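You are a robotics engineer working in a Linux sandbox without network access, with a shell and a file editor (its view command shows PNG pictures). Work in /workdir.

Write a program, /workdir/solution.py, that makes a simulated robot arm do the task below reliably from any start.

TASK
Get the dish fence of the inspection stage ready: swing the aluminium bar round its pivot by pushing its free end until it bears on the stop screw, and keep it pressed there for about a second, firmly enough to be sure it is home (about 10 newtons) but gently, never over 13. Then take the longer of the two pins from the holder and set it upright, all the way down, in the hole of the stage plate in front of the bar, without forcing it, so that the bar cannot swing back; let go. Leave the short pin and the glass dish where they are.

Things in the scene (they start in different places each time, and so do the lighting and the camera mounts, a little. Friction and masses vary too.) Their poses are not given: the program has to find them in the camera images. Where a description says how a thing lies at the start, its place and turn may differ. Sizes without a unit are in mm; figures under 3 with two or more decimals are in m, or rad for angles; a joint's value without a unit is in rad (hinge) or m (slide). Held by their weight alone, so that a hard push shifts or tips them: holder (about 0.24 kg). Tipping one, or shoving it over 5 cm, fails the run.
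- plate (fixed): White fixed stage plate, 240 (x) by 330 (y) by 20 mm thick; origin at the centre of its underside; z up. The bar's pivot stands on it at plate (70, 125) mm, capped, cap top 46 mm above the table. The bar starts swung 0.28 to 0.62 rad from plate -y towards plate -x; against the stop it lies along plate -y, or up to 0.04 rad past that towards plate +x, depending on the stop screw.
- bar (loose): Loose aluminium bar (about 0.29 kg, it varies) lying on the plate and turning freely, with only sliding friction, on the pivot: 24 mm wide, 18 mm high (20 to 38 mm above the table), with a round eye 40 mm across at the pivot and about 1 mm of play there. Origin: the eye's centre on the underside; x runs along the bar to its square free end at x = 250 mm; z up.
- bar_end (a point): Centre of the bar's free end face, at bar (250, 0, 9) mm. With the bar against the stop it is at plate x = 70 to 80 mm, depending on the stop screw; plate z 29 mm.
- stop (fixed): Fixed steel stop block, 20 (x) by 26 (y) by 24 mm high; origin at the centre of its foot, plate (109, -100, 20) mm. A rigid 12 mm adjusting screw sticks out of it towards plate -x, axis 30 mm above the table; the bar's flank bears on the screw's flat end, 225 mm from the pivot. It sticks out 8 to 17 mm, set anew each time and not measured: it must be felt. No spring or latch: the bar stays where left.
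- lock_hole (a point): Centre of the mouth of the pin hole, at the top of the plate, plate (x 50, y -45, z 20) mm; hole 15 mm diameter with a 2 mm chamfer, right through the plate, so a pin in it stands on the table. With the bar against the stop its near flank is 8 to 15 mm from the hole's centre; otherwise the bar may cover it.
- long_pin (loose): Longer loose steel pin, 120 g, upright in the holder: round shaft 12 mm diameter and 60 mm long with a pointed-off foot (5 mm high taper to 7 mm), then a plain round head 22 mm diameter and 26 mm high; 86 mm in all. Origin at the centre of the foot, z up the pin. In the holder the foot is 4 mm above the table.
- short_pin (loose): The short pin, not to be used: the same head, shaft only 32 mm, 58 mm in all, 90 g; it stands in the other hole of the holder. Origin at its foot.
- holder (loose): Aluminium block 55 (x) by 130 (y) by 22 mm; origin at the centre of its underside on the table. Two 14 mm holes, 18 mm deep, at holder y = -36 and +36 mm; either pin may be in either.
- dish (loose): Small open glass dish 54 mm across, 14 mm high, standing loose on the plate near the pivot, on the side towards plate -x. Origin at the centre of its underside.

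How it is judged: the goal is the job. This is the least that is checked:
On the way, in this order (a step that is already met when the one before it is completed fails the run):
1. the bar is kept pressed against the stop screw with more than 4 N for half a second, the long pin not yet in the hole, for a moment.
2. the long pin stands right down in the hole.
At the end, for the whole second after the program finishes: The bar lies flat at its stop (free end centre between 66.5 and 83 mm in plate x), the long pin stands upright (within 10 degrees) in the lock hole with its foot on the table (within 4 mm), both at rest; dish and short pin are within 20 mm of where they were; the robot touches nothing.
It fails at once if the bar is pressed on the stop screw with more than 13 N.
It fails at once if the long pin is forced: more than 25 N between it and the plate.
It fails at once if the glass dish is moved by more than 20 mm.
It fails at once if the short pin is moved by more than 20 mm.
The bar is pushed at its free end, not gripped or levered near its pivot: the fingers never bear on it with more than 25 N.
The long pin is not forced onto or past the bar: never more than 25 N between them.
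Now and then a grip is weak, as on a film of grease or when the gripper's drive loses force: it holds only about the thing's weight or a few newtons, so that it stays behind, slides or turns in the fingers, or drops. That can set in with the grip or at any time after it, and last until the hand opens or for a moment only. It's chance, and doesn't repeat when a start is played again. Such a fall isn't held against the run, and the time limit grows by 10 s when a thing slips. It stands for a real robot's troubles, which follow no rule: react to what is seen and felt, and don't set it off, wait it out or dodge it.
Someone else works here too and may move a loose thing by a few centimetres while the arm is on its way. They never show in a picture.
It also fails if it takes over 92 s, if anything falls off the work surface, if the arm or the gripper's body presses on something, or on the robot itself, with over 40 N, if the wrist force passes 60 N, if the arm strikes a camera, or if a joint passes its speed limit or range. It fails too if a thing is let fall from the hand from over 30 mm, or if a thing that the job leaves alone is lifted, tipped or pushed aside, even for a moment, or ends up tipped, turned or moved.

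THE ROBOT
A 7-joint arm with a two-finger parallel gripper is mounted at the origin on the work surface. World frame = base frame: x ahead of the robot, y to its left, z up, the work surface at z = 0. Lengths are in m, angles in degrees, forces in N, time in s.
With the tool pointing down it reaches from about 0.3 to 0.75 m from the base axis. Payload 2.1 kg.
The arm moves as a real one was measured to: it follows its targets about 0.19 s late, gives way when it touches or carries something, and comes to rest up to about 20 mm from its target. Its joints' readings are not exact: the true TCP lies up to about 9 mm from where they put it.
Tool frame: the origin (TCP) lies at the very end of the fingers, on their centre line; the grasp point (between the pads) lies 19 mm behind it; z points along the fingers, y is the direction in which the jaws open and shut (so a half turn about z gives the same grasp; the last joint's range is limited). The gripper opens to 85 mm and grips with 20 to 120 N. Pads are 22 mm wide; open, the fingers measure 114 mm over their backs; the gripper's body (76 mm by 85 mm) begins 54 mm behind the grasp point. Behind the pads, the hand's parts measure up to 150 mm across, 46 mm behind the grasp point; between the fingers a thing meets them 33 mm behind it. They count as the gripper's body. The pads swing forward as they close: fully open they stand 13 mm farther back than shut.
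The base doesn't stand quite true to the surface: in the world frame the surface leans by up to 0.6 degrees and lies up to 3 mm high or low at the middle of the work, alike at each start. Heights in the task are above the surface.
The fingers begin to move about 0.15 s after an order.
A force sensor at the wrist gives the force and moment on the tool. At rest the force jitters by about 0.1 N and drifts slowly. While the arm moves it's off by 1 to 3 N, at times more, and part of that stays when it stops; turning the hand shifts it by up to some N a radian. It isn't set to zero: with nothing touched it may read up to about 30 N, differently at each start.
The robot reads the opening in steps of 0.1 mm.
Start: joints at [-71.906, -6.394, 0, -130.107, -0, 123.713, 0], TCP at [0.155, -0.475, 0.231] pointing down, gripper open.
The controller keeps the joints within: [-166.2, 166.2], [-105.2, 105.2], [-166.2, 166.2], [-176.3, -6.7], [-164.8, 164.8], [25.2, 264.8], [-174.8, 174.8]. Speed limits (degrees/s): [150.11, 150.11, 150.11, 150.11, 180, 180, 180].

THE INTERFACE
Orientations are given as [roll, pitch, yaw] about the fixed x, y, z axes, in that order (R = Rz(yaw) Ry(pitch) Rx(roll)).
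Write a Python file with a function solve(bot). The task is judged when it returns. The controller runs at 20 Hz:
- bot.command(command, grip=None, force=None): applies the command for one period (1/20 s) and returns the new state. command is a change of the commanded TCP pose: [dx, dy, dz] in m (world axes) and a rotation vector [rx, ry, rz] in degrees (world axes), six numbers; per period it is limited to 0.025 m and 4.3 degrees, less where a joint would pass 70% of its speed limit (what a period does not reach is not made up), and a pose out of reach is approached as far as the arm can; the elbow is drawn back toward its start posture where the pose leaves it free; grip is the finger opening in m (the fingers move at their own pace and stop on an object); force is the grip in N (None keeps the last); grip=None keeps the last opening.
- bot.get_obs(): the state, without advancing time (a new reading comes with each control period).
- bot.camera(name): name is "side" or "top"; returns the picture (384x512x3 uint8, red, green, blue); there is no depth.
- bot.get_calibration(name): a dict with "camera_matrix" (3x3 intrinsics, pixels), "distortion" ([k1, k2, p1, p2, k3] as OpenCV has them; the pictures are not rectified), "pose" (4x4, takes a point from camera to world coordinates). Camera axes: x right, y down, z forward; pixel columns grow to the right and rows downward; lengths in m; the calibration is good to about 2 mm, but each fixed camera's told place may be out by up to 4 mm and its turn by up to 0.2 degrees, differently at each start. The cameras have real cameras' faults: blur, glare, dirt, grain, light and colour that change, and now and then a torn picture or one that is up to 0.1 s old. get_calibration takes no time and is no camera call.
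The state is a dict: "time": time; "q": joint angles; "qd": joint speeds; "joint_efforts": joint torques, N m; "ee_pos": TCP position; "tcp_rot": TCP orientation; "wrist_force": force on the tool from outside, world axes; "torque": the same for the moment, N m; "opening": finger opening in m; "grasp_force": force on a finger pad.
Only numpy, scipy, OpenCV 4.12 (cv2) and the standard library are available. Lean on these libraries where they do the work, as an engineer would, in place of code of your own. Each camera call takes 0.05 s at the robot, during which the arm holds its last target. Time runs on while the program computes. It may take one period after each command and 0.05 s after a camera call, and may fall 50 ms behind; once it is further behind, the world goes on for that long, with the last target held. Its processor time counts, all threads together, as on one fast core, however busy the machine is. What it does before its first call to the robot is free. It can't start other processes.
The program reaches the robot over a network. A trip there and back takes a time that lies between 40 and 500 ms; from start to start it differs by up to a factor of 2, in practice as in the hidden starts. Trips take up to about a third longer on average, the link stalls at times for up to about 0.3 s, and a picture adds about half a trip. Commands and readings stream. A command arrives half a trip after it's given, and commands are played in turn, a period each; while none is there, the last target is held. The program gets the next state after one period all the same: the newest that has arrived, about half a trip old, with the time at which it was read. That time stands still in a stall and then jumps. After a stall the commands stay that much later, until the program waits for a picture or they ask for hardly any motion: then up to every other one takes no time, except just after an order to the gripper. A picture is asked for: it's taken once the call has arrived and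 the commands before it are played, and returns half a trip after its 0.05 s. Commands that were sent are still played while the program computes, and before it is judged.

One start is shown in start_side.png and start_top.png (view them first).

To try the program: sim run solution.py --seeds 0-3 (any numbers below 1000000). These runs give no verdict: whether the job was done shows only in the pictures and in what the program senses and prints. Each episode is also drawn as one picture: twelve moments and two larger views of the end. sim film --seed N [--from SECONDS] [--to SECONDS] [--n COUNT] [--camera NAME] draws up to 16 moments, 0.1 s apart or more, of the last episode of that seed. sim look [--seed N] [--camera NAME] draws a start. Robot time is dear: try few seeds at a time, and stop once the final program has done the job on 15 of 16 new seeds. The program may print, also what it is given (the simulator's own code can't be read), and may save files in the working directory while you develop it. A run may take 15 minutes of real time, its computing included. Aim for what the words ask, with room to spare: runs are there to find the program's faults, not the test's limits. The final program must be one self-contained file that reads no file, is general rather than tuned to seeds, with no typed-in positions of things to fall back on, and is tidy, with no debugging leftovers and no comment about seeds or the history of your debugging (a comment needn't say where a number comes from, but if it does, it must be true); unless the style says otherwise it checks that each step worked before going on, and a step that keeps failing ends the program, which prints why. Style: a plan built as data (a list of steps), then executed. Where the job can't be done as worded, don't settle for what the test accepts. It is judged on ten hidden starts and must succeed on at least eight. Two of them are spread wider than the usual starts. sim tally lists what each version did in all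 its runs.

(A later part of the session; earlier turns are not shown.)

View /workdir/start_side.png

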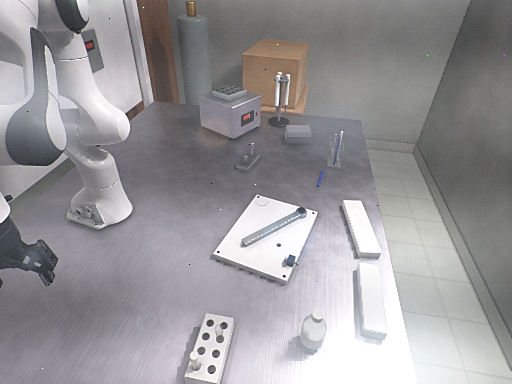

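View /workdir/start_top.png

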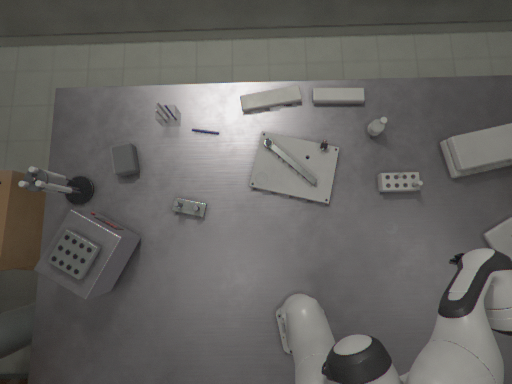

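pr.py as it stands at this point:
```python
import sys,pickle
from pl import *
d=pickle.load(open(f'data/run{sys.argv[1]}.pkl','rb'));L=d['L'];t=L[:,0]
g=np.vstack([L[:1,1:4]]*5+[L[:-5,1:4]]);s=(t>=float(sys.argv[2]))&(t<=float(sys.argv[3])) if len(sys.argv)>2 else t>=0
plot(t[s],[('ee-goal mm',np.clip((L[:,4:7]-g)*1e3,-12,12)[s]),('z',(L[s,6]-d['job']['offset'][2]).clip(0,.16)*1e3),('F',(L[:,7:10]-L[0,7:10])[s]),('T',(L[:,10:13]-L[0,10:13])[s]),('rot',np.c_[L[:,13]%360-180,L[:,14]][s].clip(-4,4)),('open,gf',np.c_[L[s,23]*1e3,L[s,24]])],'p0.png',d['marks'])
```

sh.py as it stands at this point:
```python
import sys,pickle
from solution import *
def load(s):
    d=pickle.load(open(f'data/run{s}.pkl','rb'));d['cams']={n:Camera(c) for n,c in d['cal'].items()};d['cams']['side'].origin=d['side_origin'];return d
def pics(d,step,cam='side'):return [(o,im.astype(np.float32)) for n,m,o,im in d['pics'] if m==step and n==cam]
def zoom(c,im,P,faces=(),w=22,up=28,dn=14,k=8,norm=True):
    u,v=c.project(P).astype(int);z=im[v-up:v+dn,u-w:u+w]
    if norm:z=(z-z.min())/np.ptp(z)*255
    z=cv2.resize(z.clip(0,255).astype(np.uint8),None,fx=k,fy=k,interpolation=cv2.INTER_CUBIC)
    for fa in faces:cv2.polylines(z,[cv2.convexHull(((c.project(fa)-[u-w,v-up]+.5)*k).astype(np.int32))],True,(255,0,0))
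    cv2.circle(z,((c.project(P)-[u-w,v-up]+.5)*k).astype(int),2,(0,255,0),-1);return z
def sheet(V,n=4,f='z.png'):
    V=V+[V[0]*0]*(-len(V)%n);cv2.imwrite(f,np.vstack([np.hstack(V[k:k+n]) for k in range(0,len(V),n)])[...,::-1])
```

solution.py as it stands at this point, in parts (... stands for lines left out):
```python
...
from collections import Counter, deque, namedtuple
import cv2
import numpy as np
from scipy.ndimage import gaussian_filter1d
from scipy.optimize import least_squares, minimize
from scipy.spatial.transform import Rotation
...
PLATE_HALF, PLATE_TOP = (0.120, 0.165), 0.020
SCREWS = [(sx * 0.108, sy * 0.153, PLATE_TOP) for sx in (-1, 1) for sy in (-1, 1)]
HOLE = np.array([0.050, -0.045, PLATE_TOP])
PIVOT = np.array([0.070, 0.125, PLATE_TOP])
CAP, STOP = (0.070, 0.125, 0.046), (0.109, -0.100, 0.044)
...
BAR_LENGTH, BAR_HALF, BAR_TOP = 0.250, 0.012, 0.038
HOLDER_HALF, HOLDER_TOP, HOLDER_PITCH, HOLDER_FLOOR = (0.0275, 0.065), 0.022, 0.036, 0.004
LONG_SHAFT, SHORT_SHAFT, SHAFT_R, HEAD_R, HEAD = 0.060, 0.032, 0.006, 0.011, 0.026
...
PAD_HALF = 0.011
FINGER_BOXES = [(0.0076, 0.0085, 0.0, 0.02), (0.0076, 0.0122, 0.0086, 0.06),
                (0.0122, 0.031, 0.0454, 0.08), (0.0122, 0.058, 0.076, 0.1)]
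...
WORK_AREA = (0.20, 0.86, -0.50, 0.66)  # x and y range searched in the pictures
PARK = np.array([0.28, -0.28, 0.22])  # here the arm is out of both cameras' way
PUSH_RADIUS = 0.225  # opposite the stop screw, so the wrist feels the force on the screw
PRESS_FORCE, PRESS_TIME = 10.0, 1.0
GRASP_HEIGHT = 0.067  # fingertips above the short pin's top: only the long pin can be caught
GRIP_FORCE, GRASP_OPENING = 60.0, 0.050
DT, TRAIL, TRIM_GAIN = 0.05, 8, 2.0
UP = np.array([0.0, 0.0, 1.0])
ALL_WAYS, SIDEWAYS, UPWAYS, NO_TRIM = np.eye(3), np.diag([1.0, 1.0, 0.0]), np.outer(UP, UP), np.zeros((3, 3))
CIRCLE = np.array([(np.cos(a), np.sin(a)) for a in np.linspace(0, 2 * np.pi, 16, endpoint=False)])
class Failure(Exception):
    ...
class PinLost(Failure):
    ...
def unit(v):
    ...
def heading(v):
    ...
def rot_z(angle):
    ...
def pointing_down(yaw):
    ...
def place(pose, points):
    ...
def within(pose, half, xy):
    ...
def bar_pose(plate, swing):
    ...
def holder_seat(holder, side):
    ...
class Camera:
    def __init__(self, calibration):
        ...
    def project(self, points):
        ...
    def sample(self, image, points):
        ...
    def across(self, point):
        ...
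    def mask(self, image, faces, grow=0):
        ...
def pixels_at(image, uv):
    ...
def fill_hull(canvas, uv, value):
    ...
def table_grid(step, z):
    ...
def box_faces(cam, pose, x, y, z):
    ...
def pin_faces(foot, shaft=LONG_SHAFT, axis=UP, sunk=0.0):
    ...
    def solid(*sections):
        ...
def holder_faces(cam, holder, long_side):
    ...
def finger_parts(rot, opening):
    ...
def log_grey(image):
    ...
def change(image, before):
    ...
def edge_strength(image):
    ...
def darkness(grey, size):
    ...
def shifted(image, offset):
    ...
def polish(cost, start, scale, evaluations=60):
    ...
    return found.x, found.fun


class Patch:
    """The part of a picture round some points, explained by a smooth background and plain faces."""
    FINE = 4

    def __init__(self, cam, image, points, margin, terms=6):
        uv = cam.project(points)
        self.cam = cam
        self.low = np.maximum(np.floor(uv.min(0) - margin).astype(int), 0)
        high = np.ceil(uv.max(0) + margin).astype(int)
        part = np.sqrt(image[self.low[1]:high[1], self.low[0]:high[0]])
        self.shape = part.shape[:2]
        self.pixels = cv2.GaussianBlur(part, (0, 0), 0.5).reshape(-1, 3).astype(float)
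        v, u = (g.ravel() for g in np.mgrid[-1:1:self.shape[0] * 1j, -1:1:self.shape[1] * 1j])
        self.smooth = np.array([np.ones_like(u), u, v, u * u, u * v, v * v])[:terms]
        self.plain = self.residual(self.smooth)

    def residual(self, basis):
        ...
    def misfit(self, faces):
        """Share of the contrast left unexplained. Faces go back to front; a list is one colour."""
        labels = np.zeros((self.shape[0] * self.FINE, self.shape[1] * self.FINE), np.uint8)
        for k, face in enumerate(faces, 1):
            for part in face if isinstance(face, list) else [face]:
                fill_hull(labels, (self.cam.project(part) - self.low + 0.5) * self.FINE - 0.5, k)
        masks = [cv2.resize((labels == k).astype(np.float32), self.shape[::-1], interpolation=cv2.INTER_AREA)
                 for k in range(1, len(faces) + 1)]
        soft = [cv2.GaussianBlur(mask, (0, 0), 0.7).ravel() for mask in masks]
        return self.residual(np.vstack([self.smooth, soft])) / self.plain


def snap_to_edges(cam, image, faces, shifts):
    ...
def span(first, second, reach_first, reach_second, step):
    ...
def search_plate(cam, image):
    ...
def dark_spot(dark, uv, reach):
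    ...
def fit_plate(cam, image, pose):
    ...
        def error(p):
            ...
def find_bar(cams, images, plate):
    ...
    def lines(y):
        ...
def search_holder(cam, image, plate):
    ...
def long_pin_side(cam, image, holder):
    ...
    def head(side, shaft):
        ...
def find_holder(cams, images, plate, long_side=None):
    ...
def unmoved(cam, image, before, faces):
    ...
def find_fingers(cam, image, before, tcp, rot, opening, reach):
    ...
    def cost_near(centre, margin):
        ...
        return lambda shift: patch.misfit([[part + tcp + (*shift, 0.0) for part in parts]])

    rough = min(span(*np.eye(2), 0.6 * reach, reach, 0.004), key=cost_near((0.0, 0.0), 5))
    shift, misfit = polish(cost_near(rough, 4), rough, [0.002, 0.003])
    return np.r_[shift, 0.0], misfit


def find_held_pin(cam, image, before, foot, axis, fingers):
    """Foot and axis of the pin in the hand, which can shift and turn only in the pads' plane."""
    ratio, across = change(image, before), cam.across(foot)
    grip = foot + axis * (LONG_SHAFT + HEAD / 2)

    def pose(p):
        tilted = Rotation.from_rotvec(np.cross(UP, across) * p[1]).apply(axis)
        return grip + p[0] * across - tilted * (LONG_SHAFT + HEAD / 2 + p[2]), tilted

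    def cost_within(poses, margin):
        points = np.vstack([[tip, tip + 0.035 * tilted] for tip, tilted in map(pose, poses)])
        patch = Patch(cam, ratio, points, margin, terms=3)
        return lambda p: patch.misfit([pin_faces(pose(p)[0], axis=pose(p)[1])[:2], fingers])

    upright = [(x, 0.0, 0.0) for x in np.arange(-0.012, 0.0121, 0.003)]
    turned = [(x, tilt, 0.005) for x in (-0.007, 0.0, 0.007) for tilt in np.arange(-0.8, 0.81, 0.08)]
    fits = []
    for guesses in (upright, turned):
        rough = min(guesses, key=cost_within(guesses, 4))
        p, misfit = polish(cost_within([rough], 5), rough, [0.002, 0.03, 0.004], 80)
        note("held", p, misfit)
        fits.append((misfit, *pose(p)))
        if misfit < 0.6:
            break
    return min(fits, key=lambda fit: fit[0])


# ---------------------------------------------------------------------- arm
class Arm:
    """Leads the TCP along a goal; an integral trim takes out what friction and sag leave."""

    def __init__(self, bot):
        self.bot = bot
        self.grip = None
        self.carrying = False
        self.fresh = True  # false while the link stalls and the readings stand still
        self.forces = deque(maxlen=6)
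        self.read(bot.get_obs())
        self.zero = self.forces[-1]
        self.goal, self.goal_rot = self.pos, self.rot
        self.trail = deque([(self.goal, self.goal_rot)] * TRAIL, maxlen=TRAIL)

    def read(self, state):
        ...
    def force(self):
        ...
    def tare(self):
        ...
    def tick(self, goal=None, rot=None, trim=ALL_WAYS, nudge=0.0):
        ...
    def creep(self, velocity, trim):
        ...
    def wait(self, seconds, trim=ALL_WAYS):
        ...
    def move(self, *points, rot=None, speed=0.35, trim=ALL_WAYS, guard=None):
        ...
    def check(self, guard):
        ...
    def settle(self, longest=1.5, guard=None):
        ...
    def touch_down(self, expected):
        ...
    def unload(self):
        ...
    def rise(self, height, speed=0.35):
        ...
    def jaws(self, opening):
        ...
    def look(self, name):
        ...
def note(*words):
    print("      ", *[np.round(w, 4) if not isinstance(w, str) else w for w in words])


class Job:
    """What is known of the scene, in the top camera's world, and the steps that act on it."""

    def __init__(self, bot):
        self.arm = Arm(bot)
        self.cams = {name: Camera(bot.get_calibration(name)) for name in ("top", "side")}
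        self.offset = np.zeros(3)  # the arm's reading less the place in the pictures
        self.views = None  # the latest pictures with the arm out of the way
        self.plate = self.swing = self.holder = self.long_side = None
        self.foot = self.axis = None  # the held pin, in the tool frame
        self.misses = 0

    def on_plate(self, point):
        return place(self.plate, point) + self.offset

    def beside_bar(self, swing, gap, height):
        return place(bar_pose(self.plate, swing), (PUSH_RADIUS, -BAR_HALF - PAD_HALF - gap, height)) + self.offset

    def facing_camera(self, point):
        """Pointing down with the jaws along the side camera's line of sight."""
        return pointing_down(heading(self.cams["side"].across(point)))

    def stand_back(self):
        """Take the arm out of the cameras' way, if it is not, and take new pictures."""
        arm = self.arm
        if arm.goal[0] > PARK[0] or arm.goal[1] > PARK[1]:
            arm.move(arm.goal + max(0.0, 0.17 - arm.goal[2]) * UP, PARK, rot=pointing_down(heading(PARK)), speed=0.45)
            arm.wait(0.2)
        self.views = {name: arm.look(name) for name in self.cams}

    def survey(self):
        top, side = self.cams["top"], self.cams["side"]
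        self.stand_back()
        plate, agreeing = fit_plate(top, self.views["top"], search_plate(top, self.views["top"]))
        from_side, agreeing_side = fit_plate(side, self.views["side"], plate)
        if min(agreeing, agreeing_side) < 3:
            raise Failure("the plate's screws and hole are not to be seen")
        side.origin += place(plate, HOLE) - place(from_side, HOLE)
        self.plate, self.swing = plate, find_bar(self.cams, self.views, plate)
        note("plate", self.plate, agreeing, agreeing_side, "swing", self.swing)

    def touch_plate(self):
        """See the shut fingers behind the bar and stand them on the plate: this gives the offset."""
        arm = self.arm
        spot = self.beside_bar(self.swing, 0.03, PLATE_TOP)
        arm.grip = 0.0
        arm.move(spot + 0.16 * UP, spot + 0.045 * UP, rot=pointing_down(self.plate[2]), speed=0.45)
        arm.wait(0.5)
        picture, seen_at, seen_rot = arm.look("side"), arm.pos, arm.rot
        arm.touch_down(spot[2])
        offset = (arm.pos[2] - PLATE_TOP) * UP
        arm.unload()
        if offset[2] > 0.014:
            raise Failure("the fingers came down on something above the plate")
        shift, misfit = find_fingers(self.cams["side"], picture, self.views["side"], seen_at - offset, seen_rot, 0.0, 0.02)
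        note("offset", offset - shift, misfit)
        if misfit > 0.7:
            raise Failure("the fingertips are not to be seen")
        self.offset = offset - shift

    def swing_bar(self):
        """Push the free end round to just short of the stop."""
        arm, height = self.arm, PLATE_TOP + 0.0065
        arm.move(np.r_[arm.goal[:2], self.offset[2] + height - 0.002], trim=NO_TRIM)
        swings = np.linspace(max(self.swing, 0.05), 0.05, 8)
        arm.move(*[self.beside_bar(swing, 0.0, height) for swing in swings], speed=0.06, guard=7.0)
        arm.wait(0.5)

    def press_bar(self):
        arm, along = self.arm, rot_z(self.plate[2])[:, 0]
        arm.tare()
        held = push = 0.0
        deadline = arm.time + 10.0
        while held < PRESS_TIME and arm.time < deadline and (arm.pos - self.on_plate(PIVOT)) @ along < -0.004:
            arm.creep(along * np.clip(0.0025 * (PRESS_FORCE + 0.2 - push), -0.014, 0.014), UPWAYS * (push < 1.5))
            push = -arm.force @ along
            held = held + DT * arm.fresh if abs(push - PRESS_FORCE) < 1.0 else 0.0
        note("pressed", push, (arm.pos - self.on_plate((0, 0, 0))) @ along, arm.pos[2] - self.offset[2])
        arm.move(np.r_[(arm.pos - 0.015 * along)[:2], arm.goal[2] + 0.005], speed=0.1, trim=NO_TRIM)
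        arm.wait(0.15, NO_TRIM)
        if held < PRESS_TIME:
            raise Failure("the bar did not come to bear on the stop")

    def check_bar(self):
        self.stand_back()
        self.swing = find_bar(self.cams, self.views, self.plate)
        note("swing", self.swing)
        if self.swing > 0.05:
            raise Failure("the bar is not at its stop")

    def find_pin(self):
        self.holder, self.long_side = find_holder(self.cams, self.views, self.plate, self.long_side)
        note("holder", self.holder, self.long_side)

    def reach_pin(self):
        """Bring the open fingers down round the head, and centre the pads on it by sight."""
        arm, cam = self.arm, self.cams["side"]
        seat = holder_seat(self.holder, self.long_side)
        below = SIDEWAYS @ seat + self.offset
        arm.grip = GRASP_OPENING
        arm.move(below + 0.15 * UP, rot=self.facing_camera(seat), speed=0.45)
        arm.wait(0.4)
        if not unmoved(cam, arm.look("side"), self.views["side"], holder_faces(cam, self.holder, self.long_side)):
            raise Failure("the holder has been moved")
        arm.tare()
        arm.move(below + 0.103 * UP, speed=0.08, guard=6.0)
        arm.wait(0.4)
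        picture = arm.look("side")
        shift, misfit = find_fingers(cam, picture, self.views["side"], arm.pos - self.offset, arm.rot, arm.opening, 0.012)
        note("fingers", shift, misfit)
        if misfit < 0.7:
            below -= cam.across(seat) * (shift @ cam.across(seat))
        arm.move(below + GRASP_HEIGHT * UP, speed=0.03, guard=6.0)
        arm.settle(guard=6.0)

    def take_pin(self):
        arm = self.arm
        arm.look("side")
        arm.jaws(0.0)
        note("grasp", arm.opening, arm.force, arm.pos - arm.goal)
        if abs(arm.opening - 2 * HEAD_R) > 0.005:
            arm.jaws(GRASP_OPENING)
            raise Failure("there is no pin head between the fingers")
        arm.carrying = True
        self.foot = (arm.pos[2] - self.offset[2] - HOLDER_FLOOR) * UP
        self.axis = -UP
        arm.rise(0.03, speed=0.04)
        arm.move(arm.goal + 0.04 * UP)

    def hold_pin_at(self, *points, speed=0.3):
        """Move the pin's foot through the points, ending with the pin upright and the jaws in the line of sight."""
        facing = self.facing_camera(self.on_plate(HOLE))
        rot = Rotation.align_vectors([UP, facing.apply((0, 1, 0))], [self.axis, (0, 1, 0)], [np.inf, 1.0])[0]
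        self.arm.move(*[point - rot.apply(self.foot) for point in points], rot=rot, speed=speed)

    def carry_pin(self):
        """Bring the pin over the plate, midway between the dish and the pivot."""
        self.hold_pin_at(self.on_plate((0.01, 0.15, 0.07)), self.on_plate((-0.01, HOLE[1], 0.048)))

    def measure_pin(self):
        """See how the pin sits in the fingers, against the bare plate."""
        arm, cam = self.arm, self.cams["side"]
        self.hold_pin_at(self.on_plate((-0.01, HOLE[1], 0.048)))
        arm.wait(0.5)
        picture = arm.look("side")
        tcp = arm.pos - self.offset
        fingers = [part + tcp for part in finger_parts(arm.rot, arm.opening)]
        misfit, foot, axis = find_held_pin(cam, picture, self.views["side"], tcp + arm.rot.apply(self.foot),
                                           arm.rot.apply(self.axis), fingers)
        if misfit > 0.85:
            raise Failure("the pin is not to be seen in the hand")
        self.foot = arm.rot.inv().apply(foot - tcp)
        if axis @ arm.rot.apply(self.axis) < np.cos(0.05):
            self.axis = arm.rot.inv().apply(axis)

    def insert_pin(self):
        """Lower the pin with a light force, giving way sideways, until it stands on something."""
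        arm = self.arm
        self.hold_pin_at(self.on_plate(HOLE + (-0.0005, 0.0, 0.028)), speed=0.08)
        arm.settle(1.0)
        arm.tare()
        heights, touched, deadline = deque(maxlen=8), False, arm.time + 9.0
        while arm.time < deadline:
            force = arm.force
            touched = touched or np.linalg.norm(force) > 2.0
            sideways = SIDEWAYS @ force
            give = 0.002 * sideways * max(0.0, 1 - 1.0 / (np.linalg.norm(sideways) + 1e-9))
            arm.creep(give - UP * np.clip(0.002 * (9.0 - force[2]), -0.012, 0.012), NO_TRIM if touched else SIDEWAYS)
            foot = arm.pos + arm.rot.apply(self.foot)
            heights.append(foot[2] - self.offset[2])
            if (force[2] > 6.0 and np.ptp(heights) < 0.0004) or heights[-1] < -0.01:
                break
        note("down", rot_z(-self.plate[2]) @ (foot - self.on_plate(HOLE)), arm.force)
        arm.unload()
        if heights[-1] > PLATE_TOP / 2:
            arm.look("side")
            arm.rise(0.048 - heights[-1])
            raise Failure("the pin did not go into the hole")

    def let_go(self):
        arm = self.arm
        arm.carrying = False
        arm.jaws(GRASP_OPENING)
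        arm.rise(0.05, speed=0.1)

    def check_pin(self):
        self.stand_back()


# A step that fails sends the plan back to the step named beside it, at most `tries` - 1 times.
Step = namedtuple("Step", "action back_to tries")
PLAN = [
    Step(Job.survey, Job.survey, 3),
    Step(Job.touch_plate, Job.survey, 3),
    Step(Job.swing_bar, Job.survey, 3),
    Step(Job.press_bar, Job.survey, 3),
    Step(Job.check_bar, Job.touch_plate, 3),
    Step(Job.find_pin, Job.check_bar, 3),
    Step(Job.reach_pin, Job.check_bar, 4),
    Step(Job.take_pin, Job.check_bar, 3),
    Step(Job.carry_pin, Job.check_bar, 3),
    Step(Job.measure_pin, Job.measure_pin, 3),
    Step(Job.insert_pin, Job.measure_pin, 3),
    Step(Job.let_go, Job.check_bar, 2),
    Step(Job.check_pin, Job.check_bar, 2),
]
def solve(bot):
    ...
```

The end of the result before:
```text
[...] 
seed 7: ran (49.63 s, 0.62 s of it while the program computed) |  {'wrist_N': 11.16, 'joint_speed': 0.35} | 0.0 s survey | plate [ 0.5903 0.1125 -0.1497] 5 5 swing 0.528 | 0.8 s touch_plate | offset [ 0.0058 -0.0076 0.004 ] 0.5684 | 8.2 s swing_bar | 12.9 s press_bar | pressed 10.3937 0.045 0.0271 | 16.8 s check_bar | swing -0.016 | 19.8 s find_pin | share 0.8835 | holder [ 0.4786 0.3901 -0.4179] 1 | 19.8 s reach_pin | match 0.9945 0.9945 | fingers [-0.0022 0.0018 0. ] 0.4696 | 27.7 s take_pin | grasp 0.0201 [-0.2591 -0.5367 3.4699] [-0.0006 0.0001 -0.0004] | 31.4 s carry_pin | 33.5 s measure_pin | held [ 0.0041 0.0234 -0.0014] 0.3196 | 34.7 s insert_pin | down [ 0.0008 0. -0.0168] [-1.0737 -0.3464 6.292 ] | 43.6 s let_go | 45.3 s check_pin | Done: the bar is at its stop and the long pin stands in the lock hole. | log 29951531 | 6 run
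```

```bash
cd /workdir; python3 pr.py 4 26 57; python3 -c "
from sh import *
V=[]
for s in (4,6):
    d=load(s);c=d['cams']['side'];off=d['job']['offset']
    for st in ('reach_pin','take_pin','measure_pin','insert_pin'):
      for o,im in pics(d,st)[2::3]:
        V.append(zoom(c,im,o['ee_pos']-off,up=14,dn=28,k=8));cv2.putText(V[-1],'%d %s %.1f'%(s,st,o['time']),(5,15),0,.5,(255,255,0))
    if s==6:V.append(zoom(c,pics(d,'check_pin')[-1][1],place(d['job']['plate'],HOLE),up=28,dn=14))
sheet(V,5)"
```

View /workdir/z.png

View /workdir/p0.png

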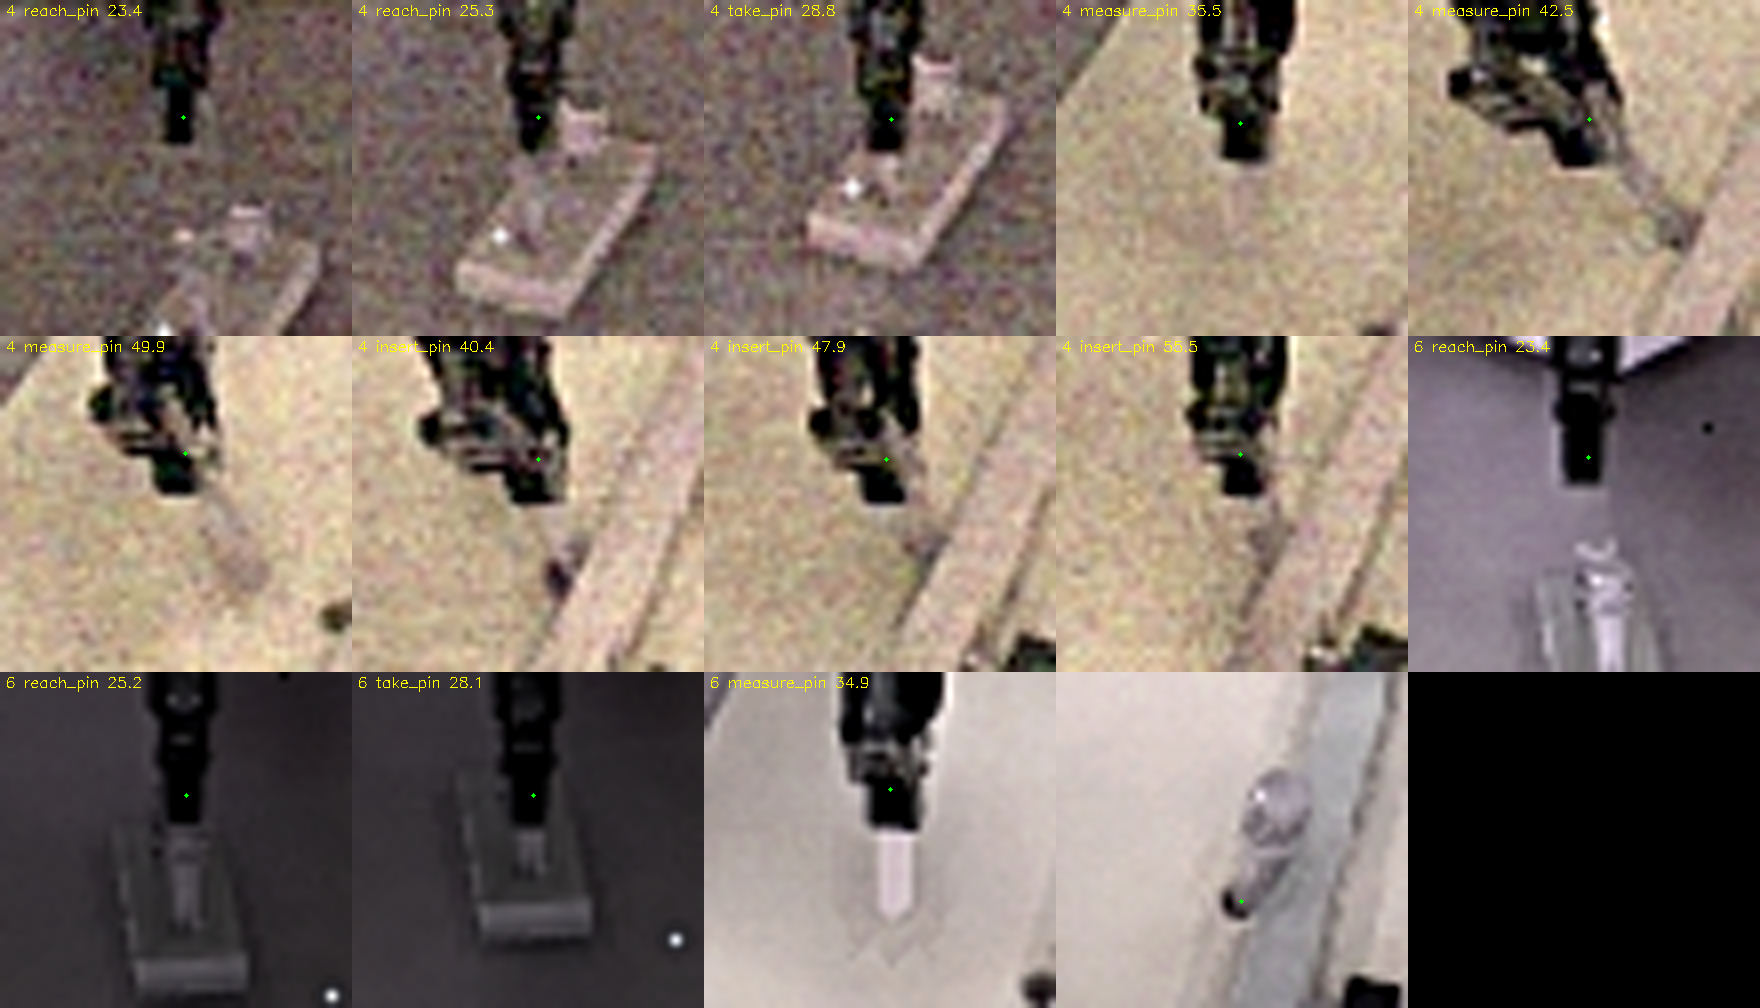

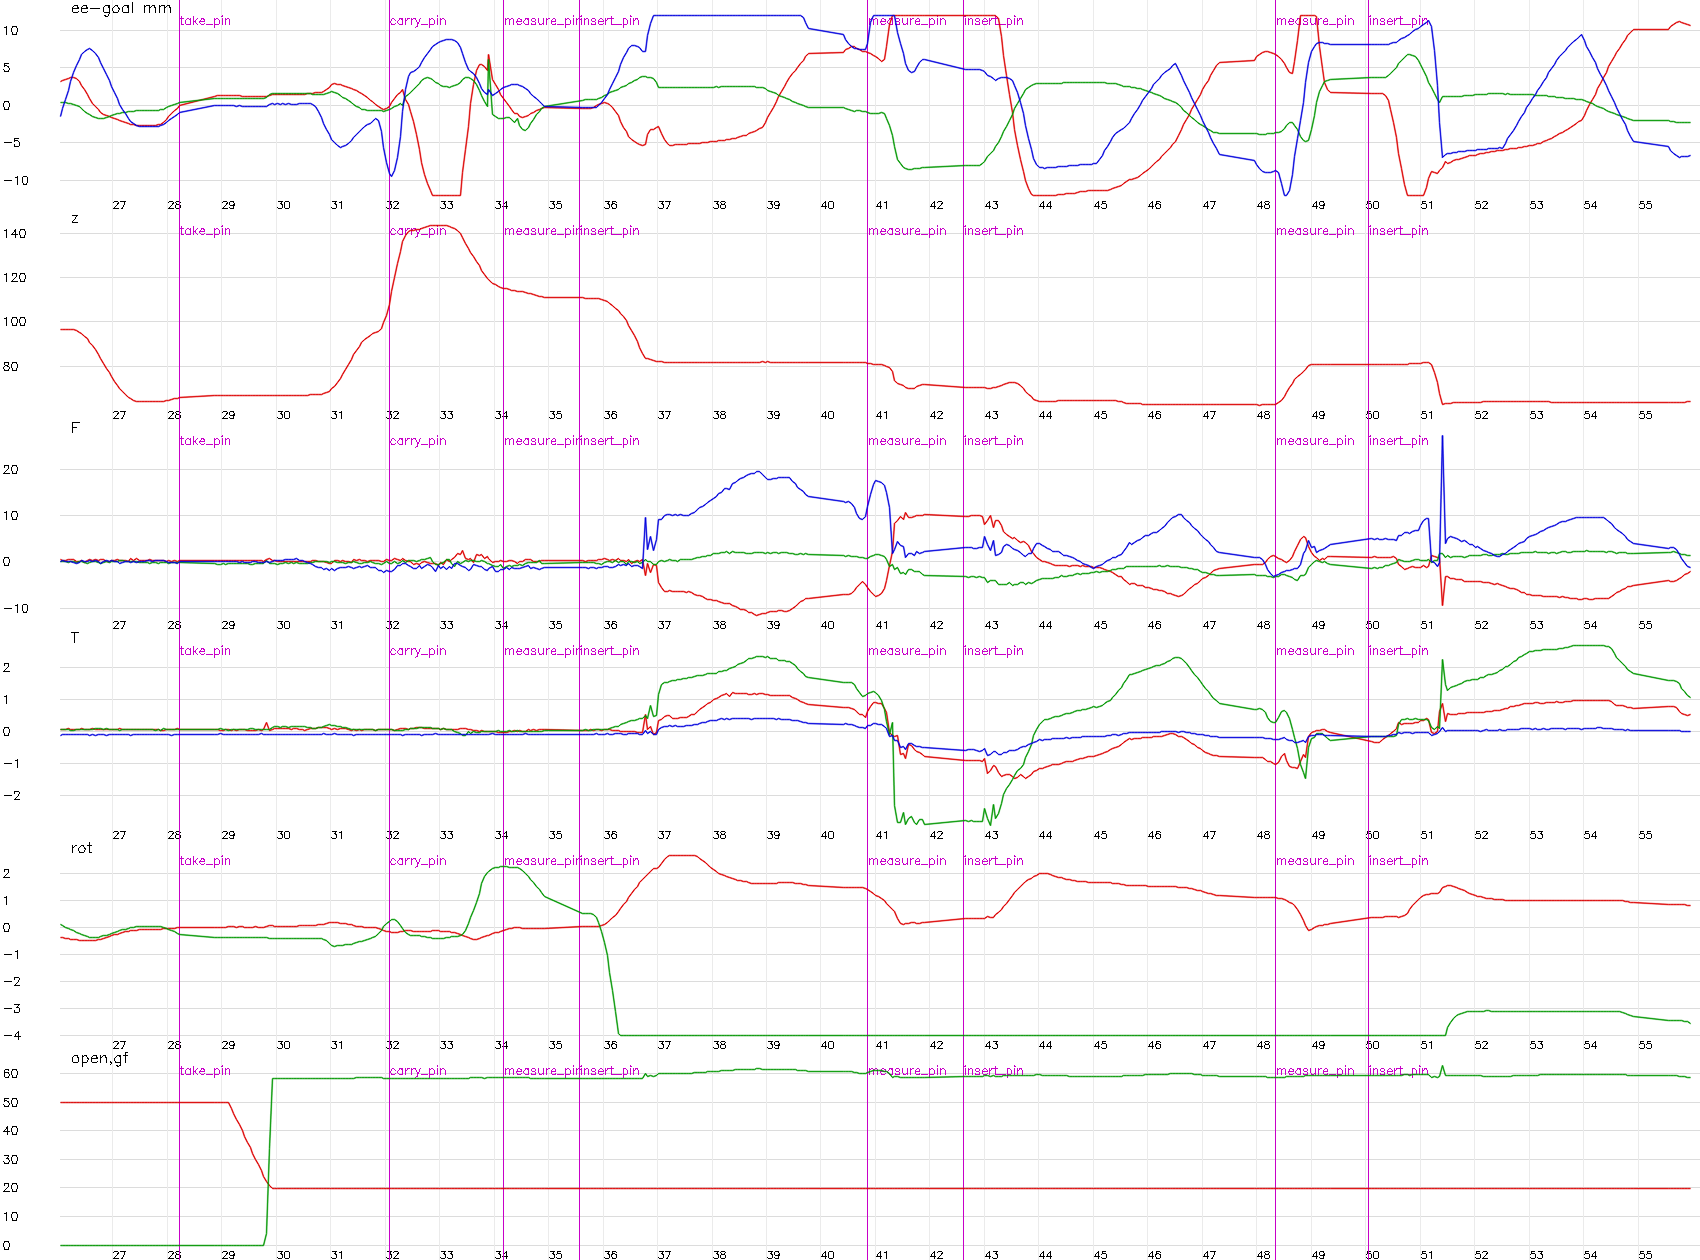

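```bash
cd /workdir; python3 - <<'E'
s=open('solution.py').read()
s=s.replace("def __init__(self, cam, image, points, margin, terms=6):","def __init__(self, cam, image, points, margin, terms=6, hidden=None):")
s=s.replace('''        part = np.sqrt(image[self.low[1]:high[1], self.low[0]:high[0]])
        self.shape = part.shape[:2]
        self.pixels = cv2.GaussianBlur(part, (0, 0), 0.5).reshape(-1, 3).astype(float)
        v, u = (g.ravel() for g in np.mgrid[-1:1:self.shape[0] * 1j, -1:1:self.shape[1] * 1j])
''','''        window = np.s_[self.low[1]:high[1], self.low[0]:high[0]]
        self.shape = image[window].shape[:2]
        self.used = np.ones(self.shape, bool) if hidden is None else ~hidden[window]
        self.pixels = cv2.GaussianBlur(np.sqrt(image[window]), (0, 0), 0.5)[self.used].astype(float)
        v, u = (g[self.used] for g in np.mgrid[-1:1:self.shape[0] * 1j, -1:1:self.shape[1] * 1j])
''').replace("(0, 0), 0.7).ravel() for mask","(0, 0), 0.7)[self.used] for mask")
a=s.index("def find_held_pin");b=s.index("# ---------------------------------------------------------------------- arm")
s=s[:a]+'''def find_held_pin(cam, image, before, foot, axis, fingers):
    """Foot and axis of the pin in the hand, which can shift, slide and turn in the pads' plane.

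    The pin may have much the plate's colour, so it is taken to be as expected unless the
    picture clearly says otherwise.
    """
    ratio, across, hidden = change(image, before), cam.across(foot), cam.mask(image, fingers, 3)
    reach = LONG_SHAFT + HEAD / 2

    def pose(shift, slide=0.0, tilt=0.0):
        tilted = Rotation.from_rotvec(np.cross(UP, across) * tilt).apply(axis)
        return foot + reach * axis + shift * across - (reach + slide) * tilted, tilted

    def gain_within(guesses, margin):
        points = np.vstack([[tip, tip + 0.04 * tilted] for tip, tilted in (pose(*p) for p in guesses)])
        patch = Patch(cam, ratio, points, margin, hidden=hidden)
        return lambda p: 1 - patch.misfit([pin_faces(pose(*p)[0], axis=pose(*p)[1])[:2]])

    straight = [(shift, slide, 0.0) for shift in np.arange(-0.009, 0.0091, 0.003) for slide in (-0.01, 0.0, 0.01, 0.02)]
    turned = [(shift, 0.0, tilt) for shift in (-0.005, 0.0, 0.005) for tilt in np.arange(-0.7, 0.71, 0.07)]
    gain = gain_within(straight + turned, 4)
    best, best_turned = max(straight, key=gain), max(turned, key=gain)
    is_turned = abs(best_turned[2]) > 0.1 and gain(best_turned) > 1.5 * gain(best) + 0.03
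    note("gains", gain(best), gain(best_turned), best, best_turned)
    start = best_turned if is_turned else best
    gain = gain_within([start], 6)
    free = 3 if is_turned else 2
    found, loss = polish(lambda p: -gain(p), start[:free], [0.002, 0.004, 0.03][:free])
    note("held", found, -loss)
    if -loss < 0.12:
        return foot, axis
    if abs(found[1]) < 0.005:
        found[1] = 0.0
    return pose(*found)


'''+s[b:]
open('solution.py','w').write(s)
E
cat > t5.py <<'E'
from sh import *
V=[]
for s in map(int,sys.argv[1:]):
    d=load(s);c=d['cams']['side'];off=d['job']['offset']
    P=pics(d,'measure_pin') or pics(d,'show_pin');B=pics(d,'check_bar') or pics(d,'reach_pin')
    if not P:continue
    o=P[0][0];im=np.median([p[1] for p in P[:3]],0).astype(np.float32);b=np.median([p[1] for p in B[:3]],0).astype(np.float32)
    R=Rotation.from_euler('xyz',o['tcp_rot'],degrees=True);t=o['ee_pos']-off
    sh,m=find_fingers(c,im,b,t,R,o['opening'],.008);print(s,sh.round(4),round(m,2));t=t+sh
    f,a=find_held_pin(c,im,b,t+R.apply([0,0,.063]),R.apply(-UP),[p+t for p in finger_parts(R,.02)])
    V.append(zoom(c,im,t,pin_faces(f,axis=a)[:1]+[p+t for p in finger_parts(R,.02)][:2],up=14,dn=28))
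sheet(V,4)
E
python3 t5.py 0 1 2 3 4 5 6 7
```

View /workdir/z.png

```text
0 [ 0.0025 -0.0027  0.    ] 0.28
       gains 0.3167 0.3167 [0. 0. 0.] [0. 0. 0.]
       held [ 0.0006 -0.0029] 0.674
1 [ 0.0017 -0.0025  0.    ] 0.45
       gains 0.2557 0.2535 [-0.003 -0.01   0.   ] [0.   0.   0.07]
       held [-0.0033 -0.0048] 0.6545
2 [ 0.0026 -0.0023  0.    ] 0.36
       gains 0.4047 0.4047 [0. 0. 0.] [0. 0. 0.]
       held [ 0.0001 -0.0006] 0.6608
3 [ 0.0022 -0.0007  0.    ] 0.29
       gains 0.3884 0.3899 [0. 0. 0.] [-0.005  0.    -0.07 ]
       held [-0.0008  0.0024] 0.7146
4 [ 0.0031 -0.0013  0.    ] 0.42
       gains 0.0233 0.0374 [-0.009  0.02   0.   ] [ 0.005  0.    -0.49 ]
       held [-0.0027 -0.0035] 0.0514
5 [ 0.0031 -0.0038  0.    ] 0.36
       gains 0.2691 0.2764 [-0.003  0.     0.   ] [0.   0.   0.07]
       held [-0.0035 -0.0037] 0.5994
6 [ 0.0028 -0.0021  0.    ] 0.39
       gains 0.0696 0.0696 [0. 0. 0.] [0. 0. 0.]
       held [-0.0002 -0.0004] 0.4247
7 [ 0.0036 -0.0014  0.    ] 0.34
       gains 0.2465 0.2542 [0. 0. 0.] [-0.005  0.    -0.07 ]
       held [-0.0011 -0.0032] 0.5966
```

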